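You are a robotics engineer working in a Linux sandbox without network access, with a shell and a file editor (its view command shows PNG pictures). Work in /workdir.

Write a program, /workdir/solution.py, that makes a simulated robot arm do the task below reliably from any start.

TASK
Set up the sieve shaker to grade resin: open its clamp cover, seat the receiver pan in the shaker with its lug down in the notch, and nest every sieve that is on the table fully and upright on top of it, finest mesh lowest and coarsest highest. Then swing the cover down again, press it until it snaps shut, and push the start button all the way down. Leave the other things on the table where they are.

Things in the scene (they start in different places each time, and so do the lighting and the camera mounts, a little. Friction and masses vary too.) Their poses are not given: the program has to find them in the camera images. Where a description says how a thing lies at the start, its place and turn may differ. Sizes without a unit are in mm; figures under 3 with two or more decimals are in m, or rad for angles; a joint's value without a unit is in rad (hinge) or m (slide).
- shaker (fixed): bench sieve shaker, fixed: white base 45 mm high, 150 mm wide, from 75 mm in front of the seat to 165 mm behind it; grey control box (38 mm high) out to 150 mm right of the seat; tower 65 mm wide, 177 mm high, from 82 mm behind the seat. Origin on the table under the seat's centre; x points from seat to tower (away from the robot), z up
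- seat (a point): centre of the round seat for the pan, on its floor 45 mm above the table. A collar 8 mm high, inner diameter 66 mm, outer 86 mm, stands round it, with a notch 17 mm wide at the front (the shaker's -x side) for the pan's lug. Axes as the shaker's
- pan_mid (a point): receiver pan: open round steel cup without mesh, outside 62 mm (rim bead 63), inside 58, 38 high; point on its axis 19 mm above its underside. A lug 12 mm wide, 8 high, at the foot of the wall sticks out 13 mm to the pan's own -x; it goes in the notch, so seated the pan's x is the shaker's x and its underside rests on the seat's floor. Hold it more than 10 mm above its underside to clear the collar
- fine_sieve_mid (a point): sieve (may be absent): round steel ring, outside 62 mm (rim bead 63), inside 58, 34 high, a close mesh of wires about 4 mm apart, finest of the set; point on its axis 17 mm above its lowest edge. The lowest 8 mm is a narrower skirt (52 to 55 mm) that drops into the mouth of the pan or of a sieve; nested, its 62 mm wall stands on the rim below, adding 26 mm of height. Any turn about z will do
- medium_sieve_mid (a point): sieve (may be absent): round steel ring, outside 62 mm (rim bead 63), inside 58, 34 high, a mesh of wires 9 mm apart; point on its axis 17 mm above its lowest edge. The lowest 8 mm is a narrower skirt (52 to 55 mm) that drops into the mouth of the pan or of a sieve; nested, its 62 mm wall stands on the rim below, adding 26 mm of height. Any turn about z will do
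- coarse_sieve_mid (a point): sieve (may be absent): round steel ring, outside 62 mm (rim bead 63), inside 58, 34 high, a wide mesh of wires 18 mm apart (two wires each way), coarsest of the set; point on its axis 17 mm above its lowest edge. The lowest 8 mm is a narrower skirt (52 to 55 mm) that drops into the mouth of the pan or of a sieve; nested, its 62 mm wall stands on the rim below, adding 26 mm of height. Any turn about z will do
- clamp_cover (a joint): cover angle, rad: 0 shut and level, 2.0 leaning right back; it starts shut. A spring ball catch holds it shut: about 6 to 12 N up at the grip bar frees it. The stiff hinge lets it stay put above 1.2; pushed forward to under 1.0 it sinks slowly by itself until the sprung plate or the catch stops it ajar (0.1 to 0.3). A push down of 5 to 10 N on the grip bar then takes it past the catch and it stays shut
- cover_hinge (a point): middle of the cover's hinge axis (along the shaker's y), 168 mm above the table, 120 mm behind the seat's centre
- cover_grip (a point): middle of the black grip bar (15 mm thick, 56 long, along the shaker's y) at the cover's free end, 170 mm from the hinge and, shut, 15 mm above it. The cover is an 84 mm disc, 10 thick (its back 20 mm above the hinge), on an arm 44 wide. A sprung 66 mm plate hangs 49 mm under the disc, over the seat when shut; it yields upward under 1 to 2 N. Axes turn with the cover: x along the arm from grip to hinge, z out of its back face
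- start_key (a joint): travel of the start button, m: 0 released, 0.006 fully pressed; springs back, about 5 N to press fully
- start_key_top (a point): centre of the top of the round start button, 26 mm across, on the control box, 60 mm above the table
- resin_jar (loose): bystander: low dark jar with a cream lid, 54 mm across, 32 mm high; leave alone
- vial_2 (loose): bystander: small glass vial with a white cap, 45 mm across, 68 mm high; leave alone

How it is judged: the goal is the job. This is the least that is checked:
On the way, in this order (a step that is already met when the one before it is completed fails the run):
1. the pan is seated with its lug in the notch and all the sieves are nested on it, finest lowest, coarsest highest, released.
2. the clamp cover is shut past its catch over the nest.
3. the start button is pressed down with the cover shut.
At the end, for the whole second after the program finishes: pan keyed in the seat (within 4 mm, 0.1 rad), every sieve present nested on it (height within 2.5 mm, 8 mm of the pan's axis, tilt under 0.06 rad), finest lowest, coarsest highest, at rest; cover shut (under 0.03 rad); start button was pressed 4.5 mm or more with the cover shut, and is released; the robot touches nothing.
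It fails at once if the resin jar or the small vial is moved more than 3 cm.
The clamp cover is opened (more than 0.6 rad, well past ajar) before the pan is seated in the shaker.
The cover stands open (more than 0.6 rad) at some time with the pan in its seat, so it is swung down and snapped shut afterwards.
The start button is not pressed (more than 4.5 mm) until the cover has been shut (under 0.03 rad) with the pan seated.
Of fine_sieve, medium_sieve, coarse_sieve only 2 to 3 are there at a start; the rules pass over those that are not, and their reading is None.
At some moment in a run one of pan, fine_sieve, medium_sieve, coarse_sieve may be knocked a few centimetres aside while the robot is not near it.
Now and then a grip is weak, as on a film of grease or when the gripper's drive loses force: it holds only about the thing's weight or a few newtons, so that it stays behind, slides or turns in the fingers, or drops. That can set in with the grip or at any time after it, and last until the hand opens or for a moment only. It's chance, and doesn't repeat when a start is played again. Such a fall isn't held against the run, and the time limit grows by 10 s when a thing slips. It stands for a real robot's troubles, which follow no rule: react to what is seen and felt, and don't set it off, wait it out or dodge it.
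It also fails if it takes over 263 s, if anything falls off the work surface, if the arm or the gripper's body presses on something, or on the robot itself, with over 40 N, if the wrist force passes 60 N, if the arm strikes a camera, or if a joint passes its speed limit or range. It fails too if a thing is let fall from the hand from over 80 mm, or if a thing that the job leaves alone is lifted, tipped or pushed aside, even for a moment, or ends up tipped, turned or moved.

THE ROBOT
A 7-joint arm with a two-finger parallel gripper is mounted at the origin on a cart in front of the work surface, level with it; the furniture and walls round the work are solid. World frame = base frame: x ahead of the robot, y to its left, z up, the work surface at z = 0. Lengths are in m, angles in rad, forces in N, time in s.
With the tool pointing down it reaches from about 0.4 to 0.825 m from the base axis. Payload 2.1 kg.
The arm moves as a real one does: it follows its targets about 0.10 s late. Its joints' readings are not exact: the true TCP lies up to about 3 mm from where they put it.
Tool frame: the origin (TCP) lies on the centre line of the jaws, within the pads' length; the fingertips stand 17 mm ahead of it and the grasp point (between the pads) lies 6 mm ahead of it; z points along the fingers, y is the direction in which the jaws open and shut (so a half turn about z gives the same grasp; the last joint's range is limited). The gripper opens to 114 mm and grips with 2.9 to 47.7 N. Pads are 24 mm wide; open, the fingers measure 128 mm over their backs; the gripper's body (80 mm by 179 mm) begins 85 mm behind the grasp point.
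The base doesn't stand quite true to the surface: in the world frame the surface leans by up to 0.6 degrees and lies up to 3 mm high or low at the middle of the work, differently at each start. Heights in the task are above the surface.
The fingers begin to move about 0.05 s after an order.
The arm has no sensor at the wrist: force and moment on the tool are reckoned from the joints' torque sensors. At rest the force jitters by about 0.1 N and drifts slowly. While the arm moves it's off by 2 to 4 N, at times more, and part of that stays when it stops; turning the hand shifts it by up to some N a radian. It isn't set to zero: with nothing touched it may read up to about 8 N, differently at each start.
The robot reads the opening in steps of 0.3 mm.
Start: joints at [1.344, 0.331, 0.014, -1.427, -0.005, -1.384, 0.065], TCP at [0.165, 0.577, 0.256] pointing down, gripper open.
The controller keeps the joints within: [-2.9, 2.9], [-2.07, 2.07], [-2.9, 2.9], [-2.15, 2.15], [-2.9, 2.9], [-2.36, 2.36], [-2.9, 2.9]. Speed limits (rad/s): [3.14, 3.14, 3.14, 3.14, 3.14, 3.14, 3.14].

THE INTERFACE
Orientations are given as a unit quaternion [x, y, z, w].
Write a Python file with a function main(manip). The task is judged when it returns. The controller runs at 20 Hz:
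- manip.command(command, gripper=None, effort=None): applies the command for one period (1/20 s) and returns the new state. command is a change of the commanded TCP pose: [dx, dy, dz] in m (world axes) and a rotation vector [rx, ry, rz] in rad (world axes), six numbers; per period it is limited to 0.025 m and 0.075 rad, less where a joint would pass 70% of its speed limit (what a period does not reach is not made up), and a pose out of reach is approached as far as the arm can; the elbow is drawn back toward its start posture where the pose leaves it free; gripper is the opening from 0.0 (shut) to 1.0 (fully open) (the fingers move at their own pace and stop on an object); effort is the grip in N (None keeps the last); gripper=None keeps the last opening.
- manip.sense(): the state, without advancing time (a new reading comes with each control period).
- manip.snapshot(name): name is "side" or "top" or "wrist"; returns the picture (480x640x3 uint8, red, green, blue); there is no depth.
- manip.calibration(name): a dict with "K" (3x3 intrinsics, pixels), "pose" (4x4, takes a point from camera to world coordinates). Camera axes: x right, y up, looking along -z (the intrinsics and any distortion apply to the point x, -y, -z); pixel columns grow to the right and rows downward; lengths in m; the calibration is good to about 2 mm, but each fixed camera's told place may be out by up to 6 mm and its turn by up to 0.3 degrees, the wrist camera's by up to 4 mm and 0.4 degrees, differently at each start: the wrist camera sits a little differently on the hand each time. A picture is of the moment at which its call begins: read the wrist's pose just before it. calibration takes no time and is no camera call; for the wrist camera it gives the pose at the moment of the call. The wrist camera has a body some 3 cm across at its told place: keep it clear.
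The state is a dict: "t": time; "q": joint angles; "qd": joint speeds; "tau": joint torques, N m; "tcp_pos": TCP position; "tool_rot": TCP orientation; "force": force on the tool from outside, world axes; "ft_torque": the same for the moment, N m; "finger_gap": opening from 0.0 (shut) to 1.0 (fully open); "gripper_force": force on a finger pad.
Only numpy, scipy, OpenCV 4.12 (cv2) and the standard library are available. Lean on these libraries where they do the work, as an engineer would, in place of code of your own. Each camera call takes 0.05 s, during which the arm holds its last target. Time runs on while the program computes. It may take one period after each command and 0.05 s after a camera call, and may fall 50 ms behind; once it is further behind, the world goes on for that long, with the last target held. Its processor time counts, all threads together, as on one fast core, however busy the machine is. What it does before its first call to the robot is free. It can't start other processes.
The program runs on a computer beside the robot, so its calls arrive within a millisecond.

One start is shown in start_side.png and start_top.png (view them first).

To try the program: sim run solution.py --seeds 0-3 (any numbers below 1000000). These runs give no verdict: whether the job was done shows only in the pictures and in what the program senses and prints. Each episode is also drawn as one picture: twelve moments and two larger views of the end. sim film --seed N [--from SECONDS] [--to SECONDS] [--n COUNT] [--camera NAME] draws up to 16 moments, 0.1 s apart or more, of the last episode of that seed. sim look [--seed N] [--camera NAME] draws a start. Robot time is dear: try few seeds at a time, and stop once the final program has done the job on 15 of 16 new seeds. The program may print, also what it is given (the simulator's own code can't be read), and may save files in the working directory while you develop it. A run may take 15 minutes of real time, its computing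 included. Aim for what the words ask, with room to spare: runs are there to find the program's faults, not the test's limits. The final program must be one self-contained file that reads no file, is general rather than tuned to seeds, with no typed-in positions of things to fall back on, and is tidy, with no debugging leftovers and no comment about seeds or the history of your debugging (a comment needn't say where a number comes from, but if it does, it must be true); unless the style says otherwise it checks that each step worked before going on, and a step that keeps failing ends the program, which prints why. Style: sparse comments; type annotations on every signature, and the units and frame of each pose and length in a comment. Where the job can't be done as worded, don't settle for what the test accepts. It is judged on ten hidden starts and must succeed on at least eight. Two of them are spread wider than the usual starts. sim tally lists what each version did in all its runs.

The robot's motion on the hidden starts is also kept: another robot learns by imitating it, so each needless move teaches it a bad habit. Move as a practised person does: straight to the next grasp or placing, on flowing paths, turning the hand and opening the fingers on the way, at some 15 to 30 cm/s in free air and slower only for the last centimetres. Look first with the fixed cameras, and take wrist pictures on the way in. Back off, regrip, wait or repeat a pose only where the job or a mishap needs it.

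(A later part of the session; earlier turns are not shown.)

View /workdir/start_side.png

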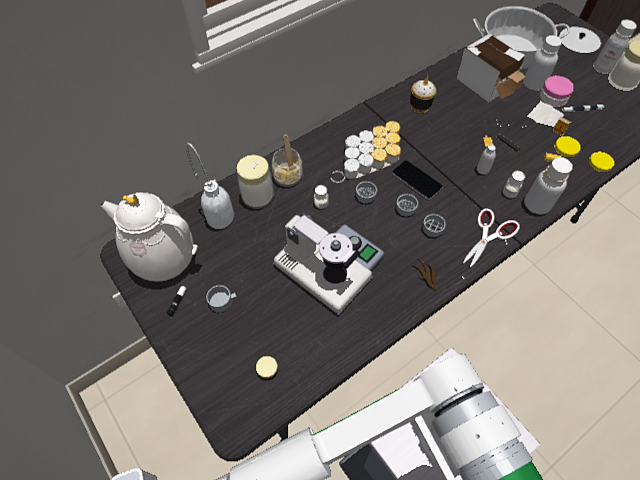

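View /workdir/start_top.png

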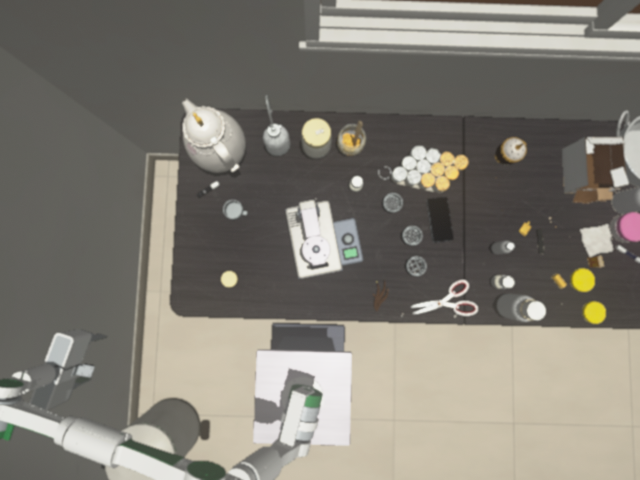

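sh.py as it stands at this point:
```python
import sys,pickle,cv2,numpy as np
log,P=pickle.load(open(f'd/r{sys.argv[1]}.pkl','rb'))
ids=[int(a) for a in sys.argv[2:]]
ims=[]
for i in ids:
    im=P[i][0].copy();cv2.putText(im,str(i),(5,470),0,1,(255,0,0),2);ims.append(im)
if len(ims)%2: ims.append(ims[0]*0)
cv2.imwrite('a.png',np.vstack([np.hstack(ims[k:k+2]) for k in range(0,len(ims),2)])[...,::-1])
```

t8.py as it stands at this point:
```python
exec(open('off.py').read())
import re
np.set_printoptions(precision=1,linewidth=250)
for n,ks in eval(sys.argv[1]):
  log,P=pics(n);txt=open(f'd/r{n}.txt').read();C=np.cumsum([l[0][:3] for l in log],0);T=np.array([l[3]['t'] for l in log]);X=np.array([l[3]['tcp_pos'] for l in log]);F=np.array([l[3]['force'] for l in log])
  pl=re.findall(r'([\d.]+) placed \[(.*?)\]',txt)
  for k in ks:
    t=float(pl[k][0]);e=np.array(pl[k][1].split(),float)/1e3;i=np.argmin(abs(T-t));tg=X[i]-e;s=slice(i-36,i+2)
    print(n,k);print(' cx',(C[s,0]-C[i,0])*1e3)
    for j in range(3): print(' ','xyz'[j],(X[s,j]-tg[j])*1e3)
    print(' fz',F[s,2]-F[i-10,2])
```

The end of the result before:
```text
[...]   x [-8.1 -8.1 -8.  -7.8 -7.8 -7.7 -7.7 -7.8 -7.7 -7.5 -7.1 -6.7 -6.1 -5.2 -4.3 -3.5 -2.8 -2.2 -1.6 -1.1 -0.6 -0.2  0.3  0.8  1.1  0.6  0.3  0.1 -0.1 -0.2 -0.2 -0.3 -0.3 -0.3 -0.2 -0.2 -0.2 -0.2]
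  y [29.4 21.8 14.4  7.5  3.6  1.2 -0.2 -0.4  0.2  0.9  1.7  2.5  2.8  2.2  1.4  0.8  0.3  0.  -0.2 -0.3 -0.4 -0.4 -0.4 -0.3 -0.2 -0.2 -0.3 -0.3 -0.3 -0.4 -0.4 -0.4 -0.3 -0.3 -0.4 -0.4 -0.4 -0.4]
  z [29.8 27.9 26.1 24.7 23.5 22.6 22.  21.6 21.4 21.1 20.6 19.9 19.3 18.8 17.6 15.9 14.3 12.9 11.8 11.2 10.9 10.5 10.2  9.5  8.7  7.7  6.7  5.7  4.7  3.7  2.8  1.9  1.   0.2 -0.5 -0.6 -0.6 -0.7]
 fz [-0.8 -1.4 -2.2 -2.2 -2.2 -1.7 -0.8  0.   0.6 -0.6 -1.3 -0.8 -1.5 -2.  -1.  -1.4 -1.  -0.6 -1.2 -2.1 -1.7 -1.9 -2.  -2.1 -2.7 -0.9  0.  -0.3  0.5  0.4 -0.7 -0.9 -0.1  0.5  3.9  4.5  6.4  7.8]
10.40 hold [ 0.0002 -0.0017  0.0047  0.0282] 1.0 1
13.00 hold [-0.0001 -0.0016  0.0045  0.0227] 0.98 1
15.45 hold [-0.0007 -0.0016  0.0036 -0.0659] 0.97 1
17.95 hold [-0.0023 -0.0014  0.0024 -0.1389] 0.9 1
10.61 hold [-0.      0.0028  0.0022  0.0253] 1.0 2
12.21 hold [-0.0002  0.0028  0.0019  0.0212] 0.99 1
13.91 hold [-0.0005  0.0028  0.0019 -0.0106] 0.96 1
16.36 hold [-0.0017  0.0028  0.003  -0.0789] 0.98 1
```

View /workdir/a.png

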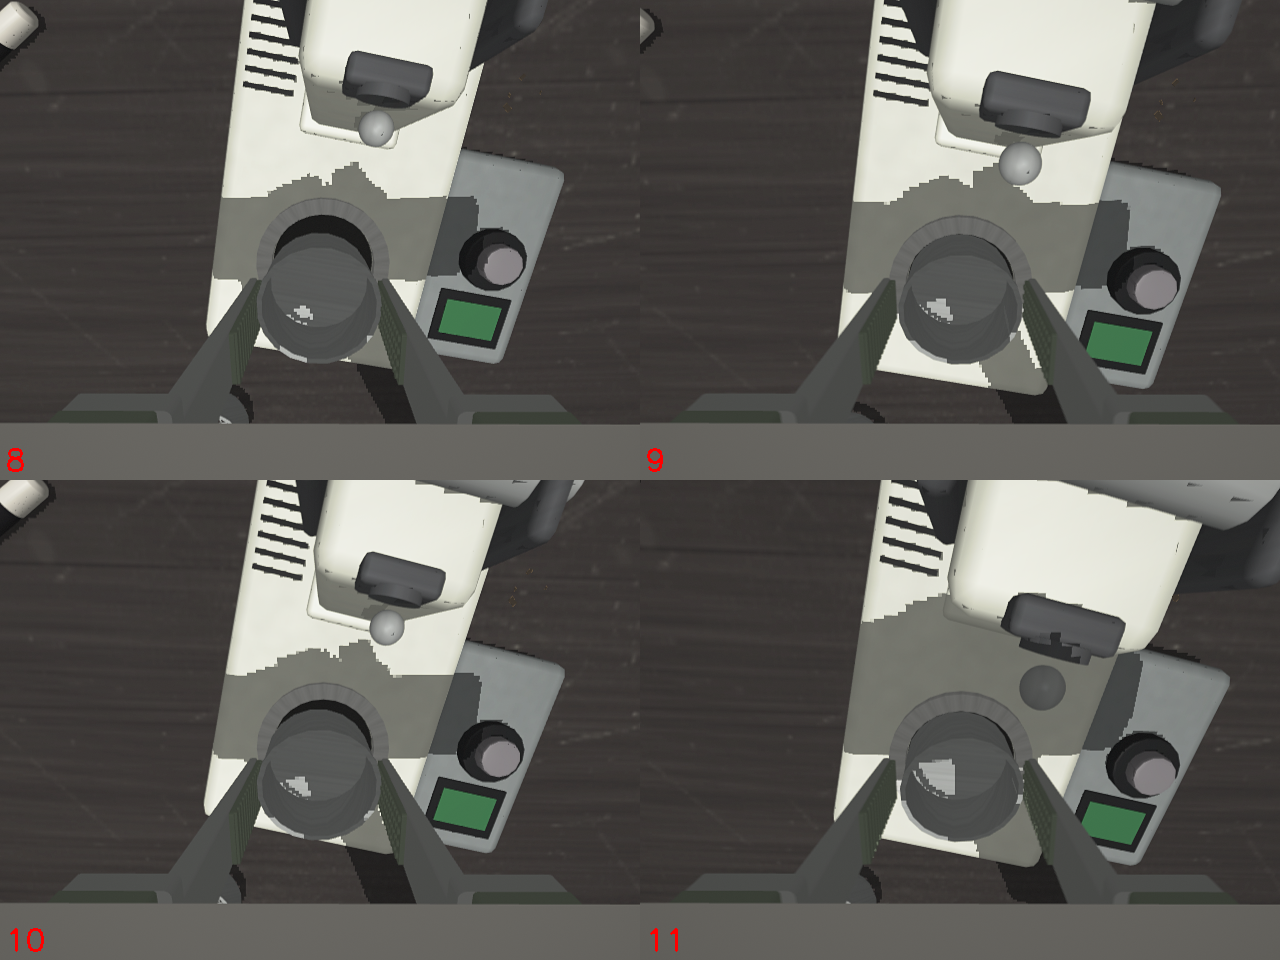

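```bash
cd /workdir; cat > t9.py <<'E'
exec(open('off.py').read())
import re
dbg=lambda *a:None
ro=ring_outline
res={}
for n in (1,2,3,4,5,6,7,8,13,14,15,16,17,18,19):
    log,P=pics(n);L=open(f'd/r{n}.txt').read().split('\n');hs=[]
    for l in L:
        m=re.search(r'PIC (\d+)',l)
        if m: pic=int(m[1])
        m=re.search(r' hold \[(.*?)\]',l)
        if m: hs.append((pic,np.array(m[1].split(),float)))
    for kind,(i,h) in (('pan',hs[0]),)+((('fine',hs[-1]),) if n!=18 else ()):
        v=View(*P[i]);r=[]
        for w in (.031,.0305,.030,None):
            WALL=w or .031
            ring_outline=ro if w else (lambda v,r,k,wh:ro(v,r,k,'nest'))
            r.append(measure_hold(v,h,kind)[3])
        res.setdefault(kind,[]).append(r)
for k in res: print(k,np.median(res[k],0),np.std(res[k],0))
E
python3 t9.py; sed -n '/^51.71/,/^53.5/p;/^57.79/,/^60.7/p' d/r15.txt;  sed -n '/^16.23/,/^18/p' d/r19.txt; python3 sh.py 15 $(grep 'PIC' d/r15.txt | awk '$1>52 && $1<53.2 || $1>59&&$1<60.3 {print $3}')
```

View /workdir/a.png

```text
pan [ 0.019   0.0058 -0.0064  0.0101] [0.0158 0.0157 0.0156 0.0165]
fine [ 0.005  -0.0074 -0.0206  0.0089] [0.0083 0.0077 0.0077 0.009 ]
51.71 grasp fine [ 0.5409  0.2868  0.034  -0.1541  0.    ] 0.03 0.065 0.083
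52.46 PIC 33 wrist
52.54   sight [0.5456 0.2827 0.0161] 0.72 [0.035  0.0041 0.004  0.    ]
52.54 grasp fine [ 0.5409  0.2868  0.034  -0.1541  0.    ] 0.01 0.065 0.083
52.89 PIC 34 wrist
52.89   sight [0.5447 0.2844 0.0059] 0.8 [0.035  0.0022 0.007  0.    ]
54.44 PIC 35 wrist
54.44 hold [-0.001   0.0027 -0.0027  0.0123] 1.0 1
55.14 PIC 36 wrist
55.19 hold [-0.001   0.0027 -0.0027  0.0149] 0.99 1
55.19    rim [-0.538  -0.6752 -8.6503] 0.011 0.87
55.84 PIC 37 wrist
55.84 hold [-0.001   0.0027 -0.0027  0.0147] 1.0 1
57.39 placed [-0.0417 -0.1671 -0.9543] [-2.2648  1.422   8.6945]
57.59 PIC 38 wrist
57.59    rim [ 0.4593 -0.3423 -0.3988] 0.011 0.96
57.79 grasp medium [ 0.4479 -0.3557  0.034  -0.1805  0.    ] 0.03 0.231 0.167
57.79 grasp medium [ 0.4479 -0.3557  0.034  -0.1805  0.    ] 0.03 0.231 0.167
59.49 PIC 39 wrist
59.49 PIC 39 wrist
59.49   sight [ 0.5143 -0.3959 -0.0018] 0.59 []
59.49   sight [ 0.5143 -0.3959 -0.0018] 0.59 []
59.49 grasp medium [ 0.4479 -0.3557  0.034  -0.1805  0.    ] 0.01 0.231 0.167
59.49 grasp medium [ 0.4479 -0.3557  0.034  -0.1805  0.    ] 0.01 0.231 0.167
59.84 PIC 40 wrist
59.84 PIC 40 wrist
59.84   sight [ 0.5154 -0.3908 -0.0009] 0.7 [0.035  0.113  0.0101 0.    ]
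59.84   sight [ 0.5154 -0.3908 -0.0009] 0.7 [0.035  0.113  0.0101 0.    ]
59.84   sight [ 0.5558 -0.3951  0.0012] 0.24 []
59.84   sight [ 0.5558 -0.3951  0.0012] 0.24 []
59.89 grasp medium [ 0.4479 -0.3557  0.034  -0.1805  0.    ] 0.01 0.231 0.167
59.89 grasp medium [ 0.4479 -0.3557  0.034  -0.1805  0.    ] 0.01 0.231 0.167
60.29 PIC 41 wrist
60.29 PIC 41 wrist
60.29   sight [ 0.515 -0.392 -0.002] 1.0 [0.0412 0.1331 0.015  0.    ]
60.29   sight [ 0.515 -0.392 -0.002] 1.0 [0.0412 0.1331 0.015  0.    ]
60.29   sight [ 0.5548 -0.3858  0.0058] 0.38 []
60.29   sight [ 0.5548 -0.3858  0.0058] 0.38 []
60.29 grasp medium [ 0.515  -0.392   0.032  -0.0089  0.    ] 0.33 0.251 0.097
60.29 grasp medium [ 0.515  -0.392   0.032  -0.0089  0.    ] 0.33 0.251 0.097
60.84 PIC 42 wrist
60.84 PIC 42 wrist
60.84   sight [ 0.5163 -0.3928  0.0001] 0.77 [0.035  0.0909 0.0086 0.    ]
60.84   sight [ 0.5163 -0.3928  0.0001] 0.77 [0.035  0.0909 0.0086 0.    ]
62.49 PIC 43 wrist
62.49 PIC 43 wrist
62.49 hold [-0.0013  0.0028 -0.0019  0.0195] 1.0 2
62.49 hold [-0.0013  0.0028 -0.0019  0.0195] 1.0 2
64.29 PIC 44 wrist
64.29 PIC 44 wrist
64.29 hold [-0.0015  0.0028 -0.0019  0.014 ] 0.99 1
64.29 hold [-0.0015  0.0028 -0.0019  0.014 ] 0.99 1
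64.29    rim [-0.3674 -1.0354 -0.8317] 0.01 0.94
64.29    rim [-0.3674 -1.0354 -0.8317] 0.01 0.94
64.94 PIC 45 wrist
64.94 PIC 45 wrist
64.94 hold [-0.0015  0.0028 -0.0019  0.0112] 0.98 1
64.94 hold [-0.0015  0.0028 -0.0019  0.0112] 0.98 1
66.04 placed [ 0.0156 -0.1396 -0.5145] [0.1534 2.8144 7.782 ]
66.04 placed [ 0.0156 -0.1396 -0.5145] [0.1534 2.8144 7.782 ]
66.24 PIC 46 wrist
66.24 PIC 46 wrist
66.24    rim [ 0.1662 -0.3316 -0.1608] 0.014 0.98
66.24    rim [ 0.1662 -0.3316 -0.1608] 0.014 0.98
66.44 grasp coarse [ 0.5593 -0.3443  0.034  -0.1367  0.    ] 0.06 0.204 0.063
66.44 grasp coarse [ 0.5593 -0.3443  0.034  -0.1367  0.    ] 0.06 0.204 0.063
66.44 push 0.006483122908799358
66.44 push 0.006483122908799358
67.99 PIC 47 wrist
67.99 PIC 47 wrist
67.99   sight [ 0.5659 -0.3451  0.0064] 0.46 []
67.99   sight [ 0.5659 -0.3451  0.0064] 0.46 []
67.99 grasp coarse [ 0.5593 -0.3443  0.034  -0.1367  0.    ] 0.03 0.204 0.063
67.99 grasp coarse [ 0.5593 -0.3443  0.034  -0.1367  0.    ] 0.03 0.204 0.063
68.34 PIC 48 wrist
68.34 PIC 48 wrist
68.34   sight [ 0.5656 -0.3435  0.0039] 0.57 []
68.34   sight [ 0.5656 -0.3435  0.0039] 0.57 []
68.34 grasp coarse [ 0.5593 -0.3443  0.034  -0.1367  0.    ] 0.03 0.204 0.063
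68.34 grasp coarse [ 0.5593 -0.3443  0.034  -0.1367  0.    ] 0.03 0.204 0.063
68.74 PIC 49 wrist
68.74 PIC 49 wrist
68.74   sight [ 0.5649 -0.3444  0.0002] 1.0 [0.035  0.0551 0.0716 0.    ]
68.74   sight [ 0.5649 -0.3444  0.0002] 1.0 [0.035  0.0551 0.0716 0.    ]
70.54 PIC 50 wrist
70.54 PIC 50 wrist
70.54 hold [ 0.0001  0.0027 -0.0018  0.024 ] 1.0 1
70.54 hold [ 0.0001  0.0027 -0.0018  0.024 ] 1.0 1
72.14 PIC 51 wrist
72.14 PIC 51 wrist
72.14 hold [-0.      0.0028 -0.0015  0.0108] 0.99 1
72.14 hold [-0.      0.0028 -0.0015  0.0108] 0.99 1
72.14    rim [-0.4379 -0.8292 -1.3658] 0.019 0.94
72.14    rim [-0.4379 -0.8292 -1.3658] 0.019 0.94
72.79 PIC 52 wrist
72.79 PIC 52 wrist
72.79 hold [-0.0001  0.0028 -0.0015  0.0076] 1.0 1
72.79 hold [-0.0001  0.0028 -0.0015  0.0076] 1.0 1
73.84 placed [-0.0792 -0.2231 -0.3094] [-0.0049  1.4973  6.7468]
73.84 placed [-0.0792 -0.2231 -0.3094] [-0.0049  1.4973  6.7468]
74.04 PIC 53 wrist
74.04 PIC 53 wrist
74.04    rim [ 0.0702 -0.3991  0.2196] 0.013 0.98
74.04    rim [ 0.0702 -0.3991  0.2196] 0.013 0.98
76.44   sw 1.86 0.056 [ 2.0084 -2.9547 -3.3633] [ 2.2035 -1.4047 -2.0148]
76.44   sw 1.86 0.056 [ 2.0084 -2.9547 -3.3633] [ 2.2035 -1.4047 -2.0148]
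76.49   sw 1.8 0.056 [ 2.2477  0.5095 -0.8823] [ 2.2035 -1.4047 -2.0148]
76.49   sw 1.8 0.056 [ 2.2477  0.5095 -0.8823] [ 2.2035 -1.4047 -2.0148]
76.54   sw 1.75 0.056 [ 4.7056 -1.0108 -1.0819] [ 2.2035 -1.4047 -2.0148]
76.54   sw 1.75 0.056 [ 4.7056 -1.0108 -1.0819] [ 2.2035 -1.4047 -2.0148]
76.59   sw 1.69 0.056 [ 5.0011 -1.9735 -2.1278] [ 2.2035 -1.4047 -2.0148]
76.59   sw 1.69 0.056 [ 5.0011 -1.9735 -2.1278] [ 2.2035 -1.4047 -2.0148]
76.64   sw 1.63 0.056 [ 4.4123 -1.4891 -1.3725] [ 2.2035 -1.4047 -2.0148]
76.64   sw 1.63 0.056 [ 4.4123 -1.4891 -1.3725] [ 2.2035 -1.4047 -2.0148]
76.69   sw 1.57 0.056 [ 6.0473 -3.0919  0.5905] [ 2.2035 -1.4047 -2.0148]
76.69   sw 1.57 0.056 [ 6.0473 -3.0919  0.5905] [ 2.2035 -1.4047 -2.0148]
76.74   sw 1.52 0.056 [ 5.6022 -2.762   1.3567] [ 2.2035 -1.4047 -2.0148]
76.74   sw 1.52 0.056 [ 5.6022 -2.762   1.3567] [ 2.2035 -1.4047 -2.0148]
76.79   sw 1.46 0.056 [ 3.1757 -3.3197  2.1173] [ 2.2035 -1.4047 -2.0148]
76.79   sw 1.46 0.056 [ 3.1757 -3.3197  2.1173] [ 2.2035 -1.4047 -2.0148]
76.84   sw 1.4 0.056 [ 5.4044 -2.0752  1.7824] [ 2.2035 -1.4047 -2.0148]
76.84   sw 1.4 0.056 [ 5.4044 -2.0752  1.7824] [ 2.2035 -1.4047 -2.0148]
76.89   sw 1.34 0.056 [ 5.1006 -4.2221  3.5493] [ 2.2035 -1.4047 -2.0148]
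76.89   sw 1.34 0.056 [ 5.1006 -4.2221  3.5493] [ 2.2035 -1.4047 -2.0148]
76.94   sw 1.29 0.056 [ 5.0934 -2.6566  3.6268] [ 2.2035 -1.4047 -2.0148]
76.94   sw 1.29 0.056 [ 5.0934 -2.6566  3.6268] [ 2.2035 -1.4047 -2.0148]
76.99   sw 1.23 0.0563 [ 4.8564 -2.2764  5.2161] [ 2.2035 -1.4047 -2.0148]
76.99   sw 1.23 0.0563 [ 4.8564 -2.2764  5.2161] [ 2.2035 -1.4047 -2.0148]
77.04   sw 1.17 0.0563 [ 3.3774 -1.3018  3.9949] [ 2.2035 -1.4047 -2.0148]
77.04   sw 1.17 0.0563 [ 3.3774 -1.3018  3.9949] [ 2.2035 -1.4047 -2.0148]
77.09   sw 1.11 0.0563 [ 2.8543 -2.1911  5.3517] [ 2.2035 -1.4047 -2.0148]
77.09   sw 1.11 0.0563 [ 2.8543 -2.1911  5.3517] [ 2.2035 -1.4047 -2.0148]
77.14   sw 1.06 0.0563 [ 4.353  -0.205   8.1547] [ 2.2035 -1.4047 -2.0148]
77.14   sw 1.06 0.0563 [ 4.353  -0.205   8.1547] [ 2.2035 -1.4047 -2.0148]
77.19   sw 1.0 0.0563 [ 4.79   -1.4105  8.4726] [ 2.1876 -1.3981 -1.9492]
77.19   sw 1.0 0.0563 [ 4.79   -1.4105  8.4726] [ 2.1876 -1.3981 -1.9492]
77.24   sw 0.94 0.0563 [ 2.8586 -1.3305 10.6433] [ 2.172  -1.4012 -1.9022]
77.24   sw 0.94 0.0563 [ 2.8586 -1.3305 10.6433] [ 2.172  -1.4012 -1.9022]
77.29   sw 0.88 0.0563 [ 1.0006 -0.7624  8.5343] [ 2.0868 -1.4126 -1.6857]
77.29   sw 0.88 0.0563 [ 1.0006 -0.7624  8.5343] [ 2.0868 -1.4126 -1.6857]
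77.34   sw 0.83 0.0563 [-0.4576 -1.6243 10.3341] [ 2.0416 -1.4151 -1.587 ]
77.34   sw 0.83 0.0563 [-0.4576 -1.6243 10.3341] [ 2.0416 -1.4151 -1.587 ]
77.39   sw 0.77 0.0563 [-0.8209 -1.1531  9.1214] [ 1.9116 -1.4453 -1.3487]
77.39   sw 0.77 0.0563 [-0.8209 -1.1531  9.1214] [ 1.9116 -1.4453 -1.3487]
77.44   sw 0.71 0.0563 [-2.1175 -1.3999  6.8548] [ 1.817  -1.4593 -1.1955]
77.44   sw 0.71 0.0563 [-2.1175 -1.3999  6.8548] [ 1.817  -1.4593 -1.1955]
77.49   sw 0.65 0.0563 [-2.1297 -0.5241  7.2236] [ 1.7737 -1.4716 -1.1349]
77.49   sw 0.65 0.0563 [-2.1297 -0.5241  7.2236] [ 1.7737 -1.4716 -1.1349]
77.54   sw 0.6 0.0563 [-1.1605 -1.8828  5.4546] [ 1.7237 -1.474  -1.0708]
77.54   sw 0.6 0.0563 [-1.1605 -1.8828  5.4546] [ 1.7237 -1.474  -1.0708]
77.59   sw 0.54 0.0563 [-1.7157 -1.6027  6.3597] [ 1.7237 -1.474  -1.0708]
77.59   sw 0.54 0.0563 [-1.7157 -1.6027  6.3597] [ 1.7237 -1.474  -1.0708]
77.64   sw 0.48 0.0563 [-1.3033 -1.6533  5.4025] [ 1.7237 -1.474  -1.0708]
77.64   sw 0.48 0.0563 [-1.3033 -1.6533  5.4025] [ 1.7237 -1.474  -1.0708]
77.69   sw 0.42 0.0563 [-1.2323 -2.6191  4.3178] [ 1.7237 -1.474  -1.0708]
77.69   sw 0.42 0.0563 [-1.2323 -2.6191  4.3178] [ 1.7237 -1.474  -1.0708]
77.74   sw 0.37 0.0563 [-1.144  -1.2413  1.4051] [ 1.7237 -1.474  -1.0708]
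77.74   sw 0.37 0.0563 [-1.144  -1.2413  1.4051] [ 1.7237 -1.474  -1.0708]
77.79   sw 0.31 0.0563 [-1.9568 -1.6059  2.5642] [ 1.7237 -1.474  -1.0708]
77.79   sw 0.31 0.0563 [-1.9568 -1.6059  2.5642] [ 1.7237 -1.474  -1.0708]
77.84   sw 0.25 0.0563 [-0.4398 -1.7879  2.38  ] [ 1.7237 -1.474  -1.0708]
77.84   sw 0.25 0.0563 [-0.4398 -1.7879  2.38  ] [ 1.7237 -1.474  -1.0708]
77.89   sw 0.19 0.0563 [-0.5465 -1.2322 -0.5676] [ 1.7237 -1.474  -1.0708]
77.89   sw 0.19 0.0563 [-0.5465 -1.2322 -0.5676] [ 1.7237 -1.474  -1.0708]
77.94   sw 0.14 0.0563 [-1.2972 -1.8986  1.4607] [ 1.7237 -1.474  -1.0708]
77.94   sw 0.14 0.0563 [-1.2972 -1.8986  1.4607] [ 1.7237 -1.474  -1.0708]
77.99   sw 0.1 0.0563 [ 0.8532 -2.0802  0.6328] [ 1.7237 -1.474  -1.0708]
77.99   sw 0.1 0.0563 [ 0.8532 -2.0802  0.6328] [ 1.7237 -1.474  -1.0708]
78.04   sw 0.07 0.0563 [ 1.1932 -2.8259  0.7948] [ 1.7237 -1.474  -1.0708]
78.04   sw 0.07 0.0563 [ 1.1932 -2.8259  0.7948] [ 1.7237 -1.474  -1.0708]
78.09   sw 0.04 0.0563 [-0.1214 -2.235   9.1654] [ 1.7237 -1.474  -1.0708]
78.09   sw 0.04 0.0563 [-0.1214 -2.235   9.1654] [ 1.7237 -1.474  -1.0708]
78.14   sw 0.04 0.0563 [-1.168  -3.2071 14.9925] [ 1.7237 -1.474  -1.0708]
78.14   sw 0.04 0.0563 [-1.168  -3.2071 14.9925] [ 1.7237 -1.474  -1.0708]
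78.64 shut [-0.0013 -0.0027  0.0007] [-7.8597 -1.9634 20.0659]
78.64 shut [-0.0013 -0.0027  0.0007] [-7.8597 -1.9634 20.0659]
78.84 PIC 54 wrist
78.84 PIC 54 wrist
78.84    ca [ 0.0003 -0.0002 -0.0001] 0.9550561797752809
78.84    ca [ 0.0003 -0.0002 -0.0001] 0.9550561797752809
78.89 LOST [ 0.0017 -0.006   0.0019 -0.0039 -0.002  -0.0118]
78.89 LOST [ 0.0017 -0.006   0.0019 -0.0039 -0.002  -0.0118]
80.69 PIC 55 wrist
80.69 PIC 55 wrist
80.69 button [ 4.1505 -3.3035 -0.0542  0.    ]
80.69 button [ 4.1505 -3.3035 -0.0542  0.    ]
82.44 pressed True 0.009491510292520294 [ 0.102   1.9099 13.5218]
82.44 pressed True 0.009491510292520294 [ 0.102   1.9099 13.5218]
16.23 grasp fine [ 0.5825 -0.1858  0.034  -0.3466  0.    ] 0.03 0.026 0.094
16.23 push 0.006092591385488977
17.03 PIC 10 wrist
17.03   sight [ 0.579  -0.1891  0.0046] 0.65 [0.035  0.0019 0.0065 0.    ]
17.03 grasp fine [ 0.5825 -0.1858  0.034  -0.3466  0.    ] 0.01 0.026 0.094
17.38 PIC 11 wrist
17.38   sight [ 0.5792 -0.1874  0.0056] 0.64 [0.035  0.0006 0.0052 0.    ]
17.38 grasp fine [ 0.5825 -0.1858  0.034  -0.3466  0.    ] 0.01 0.026 0.094
17.78 PIC 12 wrist
17.78   sight [ 0.5778 -0.1874  0.0005] 0.98 [0.1163 0.0042 0.0041 0.    ]
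19.38 PIC 13 wrist
19.38 hold [-0.0006  0.0011  0.0003 -0.0054] 1.0 1
20.28 PIC 14 wrist
20.28 hold [-0.0006  0.0011  0.0002 -0.0045] 0.99 1
20.28    rim [ 0.3982 -1.1215  1.773 ] 0.021 0.96
20.93 PIC 15 wrist
20.93 hold [-0.0006  0.0011  0.0003 -0.0052] 0.99 1
21.98 placed [-0.1362 -0.1813 -0.3938] [2.9347 0.4235 7.4006]
22.18 PIC 16 wrist
22.18    rim [-0.3021 -0.2365 -0.2043] 0.008 1.0
22.38 grasp medium [ 0.413  -0.3764  0.034  -0.2483  0.    ] 0.28 0.223 0.03
24.03 PIC 17 wrist
24.03   sight [ 0.4097 -0.3802 -0.0019] 0.68 [0.035  0.055  0.0077 0.    ]
24.03   sight [ 0.4729 -0.384  -0.0007] 0.77 [0.035  0.0188 0.0915 0.    ]
24.03   sight [ 0.347  -0.4799  0.0061] 0.36 []
24.03 grasp medium [ 0.413  -0.3764  0.034  -0.2483  0.    ] 0.17 0.223 0.03
24.38 PIC 18 wrist
24.38   sight [ 0.4726 -0.3845 -0.0002] 0.65 [0.035  0.0629 0.091  0.    ]
24.38   sight [ 0.4112 -0.3816  0.0044] 0.78 [0.035  0.1026 0.0092 0.    ]
24.38   sight [ 0.3393 -0.4896 -0.0023] 0.42 []
26.03 PIC 19 wrist
26.03 hold [-0.003   0.0011 -0.0065 -0.0148] 1.0 1
27.73 PIC 20 wrist
27.73 hold [-0.003   0.0011 -0.0095 -0.031 ] 1.0 1
27.73    rim [-0.0763 -1.0416 -0.9361] 0.004 0.9
28.38 PIC 21 wrist
28.38 hold [-0.003   0.0011 -0.0097 -0.0295] 1.0 1
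29.68 placed [-0.0136 -0.2345 -0.282 ] [0.8136 2.5387 7.4558]
29.88 PIC 22 wrist
29.88    rim [-0.2611 -0.3929 -0.1419] 0.01 1.0
30.03 grasp coarse [ 0.4729 -0.384   0.0333 -0.3422  0.    ] 0.04 0.213 0.078
31.63 PIC 23 wrist
31.63   sight [ 0.4736 -0.3859  0.0047] 0.57 []
31.63 grasp coarse [ 0.4729 -0.384   0.0333 -0.3422  0.    ] 0.02 0.213 0.078
31.98 PIC 24 wrist
31.98   sight [ 0.4736 -0.3857  0.0047] 0.8 [0.035  0.0354 0.0902 0.    ]
33.73 PIC 25 wrist
33.73 hold [-0.0022  0.0012 -0.0057 -0.0024] 0.99 1
35.38 PIC 26 wrist
35.38 hold [-0.0022  0.0012 -0.0057 -0.0042] 0.98 1
35.38    rim [ 0.1424 -1.4087 -0.6873] 0.005 0.92
36.03 PIC 27 wrist
36.03 hold [-0.0021  0.0011 -0.0095  0.0299] 0.97 1
37.38 placed [ 0.7981 -0.2078 -0.1165] [-0.3336  0.3118  6.9284]
37.58 PIC 28 wrist
37.58    rim [ 0.9064 -0.2433  0.0791] 0.008 0.98
39.93   sw 1.86 0.056 [ 1.5893 -0.2396 -1.5245] [ 2.3122 -1.2951 -2.0842]
39.98   sw 1.8 0.056 [ 0.9029 -0.8248  0.2339] [ 2.3122 -1.2951 -2.0842]
40.03   sw 1.75 0.056 [ 2.0569  0.9512 -0.8793] [ 2.3122 -1.2951 -2.0842]
40.08   sw 1.69 0.056 [ 5.2536 -0.1617 -1.2231] [ 2.3122 -1.2951 -2.0842]
40.13   sw 1.63 0.056 [ 6.8586 -0.4565  0.8966] [ 2.3122 -1.2951 -2.0842]
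40.18   sw 1.57 0.056 [ 6.2075 -0.5942  0.031 ] [ 2.3122 -1.2951 -2.0842]
40.23   sw 1.52 0.056 [ 6.9886 -0.062  -0.7944] [ 2.3122 -1.2951 -2.0842]
40.28   sw 1.46 0.056 [ 6.4604 -1.8998  2.2635] [ 2.3122 -1.2951 -2.0842]
40.33   sw 1.4 0.056 [ 5.0024 -0.7824  3.0231] [ 2.3122 -1.2951 -2.0842]
40.38   sw 1.34 0.056 [ 5.3416 -0.8933  0.7044] [ 2.3122 -1.2951 -2.0842]
40.43   sw 1.29 0.056 [ 4.2685 -0.9981  2.7894] [ 2.3122 -1.2951 -2.0842]
40.48   sw 1.23 0.056 [ 4.5635 -1.9974  4.1773] [ 2.3122 -1.2951 -2.0842]
40.53   sw 1.17 0.056 [ 2.937  -2.767   4.6587] [ 2.3122 -1.2951 -2.0842]
40.58   sw 1.11 0.056 [ 3.2055 -1.5675  3.52  ] [ 2.3122 -1.2951 -2.0842]
40.63   sw 1.06 0.056 [ 1.6224 -0.028   4.6029] [ 2.3122 -1.2951 -2.0842]
40.68   sw 1.0 0.056 [ 1.4338 -1.7851  5.4592] [ 2.3122 -1.2951 -2.0842]
40.73   sw 0.94 0.056 [ 0.4214 -0.0688  5.0536] [ 2.3122 -1.2951 -2.0842]
40.78   sw 0.88 0.056 [ 0.8602 -0.7325  6.2997] [ 2.3122 -1.2951 -2.0842]
40.83   sw 0.83 0.056 [ 1.151  -0.0625  6.484 ] [ 2.3122 -1.2951 -2.0842]
40.88   sw 0.77 0.056 [-0.1236 -0.7825  7.9998] [ 2.3122 -1.2951 -2.0842]
40.93   sw 0.71 0.056 [1.7631 0.7094 4.2729] [ 2.2751 -1.2953 -2.0235]
40.98   sw 0.65 0.056 [-0.1622 -0.0373  4.4791] [ 2.2751 -1.2953 -2.0235]
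41.03   sw 0.6 0.056 [-0.3949 -1.2651  4.2208] [ 2.2751 -1.2953 -2.0235]
41.08   sw 0.54 0.056 [ 0.037  -0.9456  3.7057] [ 2.2751 -1.2953 -2.0235]
41.13   sw 0.48 0.056 [-1.8001 -0.5164  2.5055] [ 2.2751 -1.2953 -2.0235]
41.18   sw 0.42 0.056 [ 0.0461 -1.4978  1.3663] [ 2.2751 -1.2953 -2.0235]
41.23   sw 0.37 0.056 [0.75   0.7388 3.1581] [ 2.2751 -1.2953 -2.0235]
41.28   sw 0.31 0.056 [-1.0333 -0.7582  2.4971] [ 2.2751 -1.2953 -2.0235]
41.33   sw 0.25 0.056 [ 0.4396 -0.5711  0.6122] [ 2.2751 -1.2953 -2.0235]
41.38   sw 0.19 0.056 [-0.5912 -0.038   1.1393] [ 2.2751 -1.2953 -2.0235]
41.43   sw 0.14 0.056 [ 0.2276 -1.6732  1.7493] [ 2.2751 -1.2953 -2.0235]
41.48   sw 0.1 0.056 [ 0.2226 -0.2863  1.3258] [ 2.2751 -1.2953 -2.0235]
41.53   sw 0.07 0.056 [-0.3055 -0.6336  1.7747] [ 2.2751 -1.2953 -2.0235]
41.58   sw 0.04 0.056 [-1.7806  0.1436 10.7726] [ 2.2751 -1.2953 -2.0235]
41.63   sw 0.04 0.056 [-0.7485 -0.8562  9.7674] [ 2.2751 -1.2953 -2.0235]
42.18 shut [ 0.0005 -0.0014 -0.0005] [-7.9683  1.343  18.4604]
42.38 PIC 29 wrist
42.38    ca [-0.0048 -0.0005  0.0001] 0.898876404494382
44.28 PIC 30 wrist
44.28 button [ 2.6598 -2.1253 -0.0617  0.    ]
45.93 pressed True 0.007052446691928019 [-2.6017 -0.3732 13.9132]
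```

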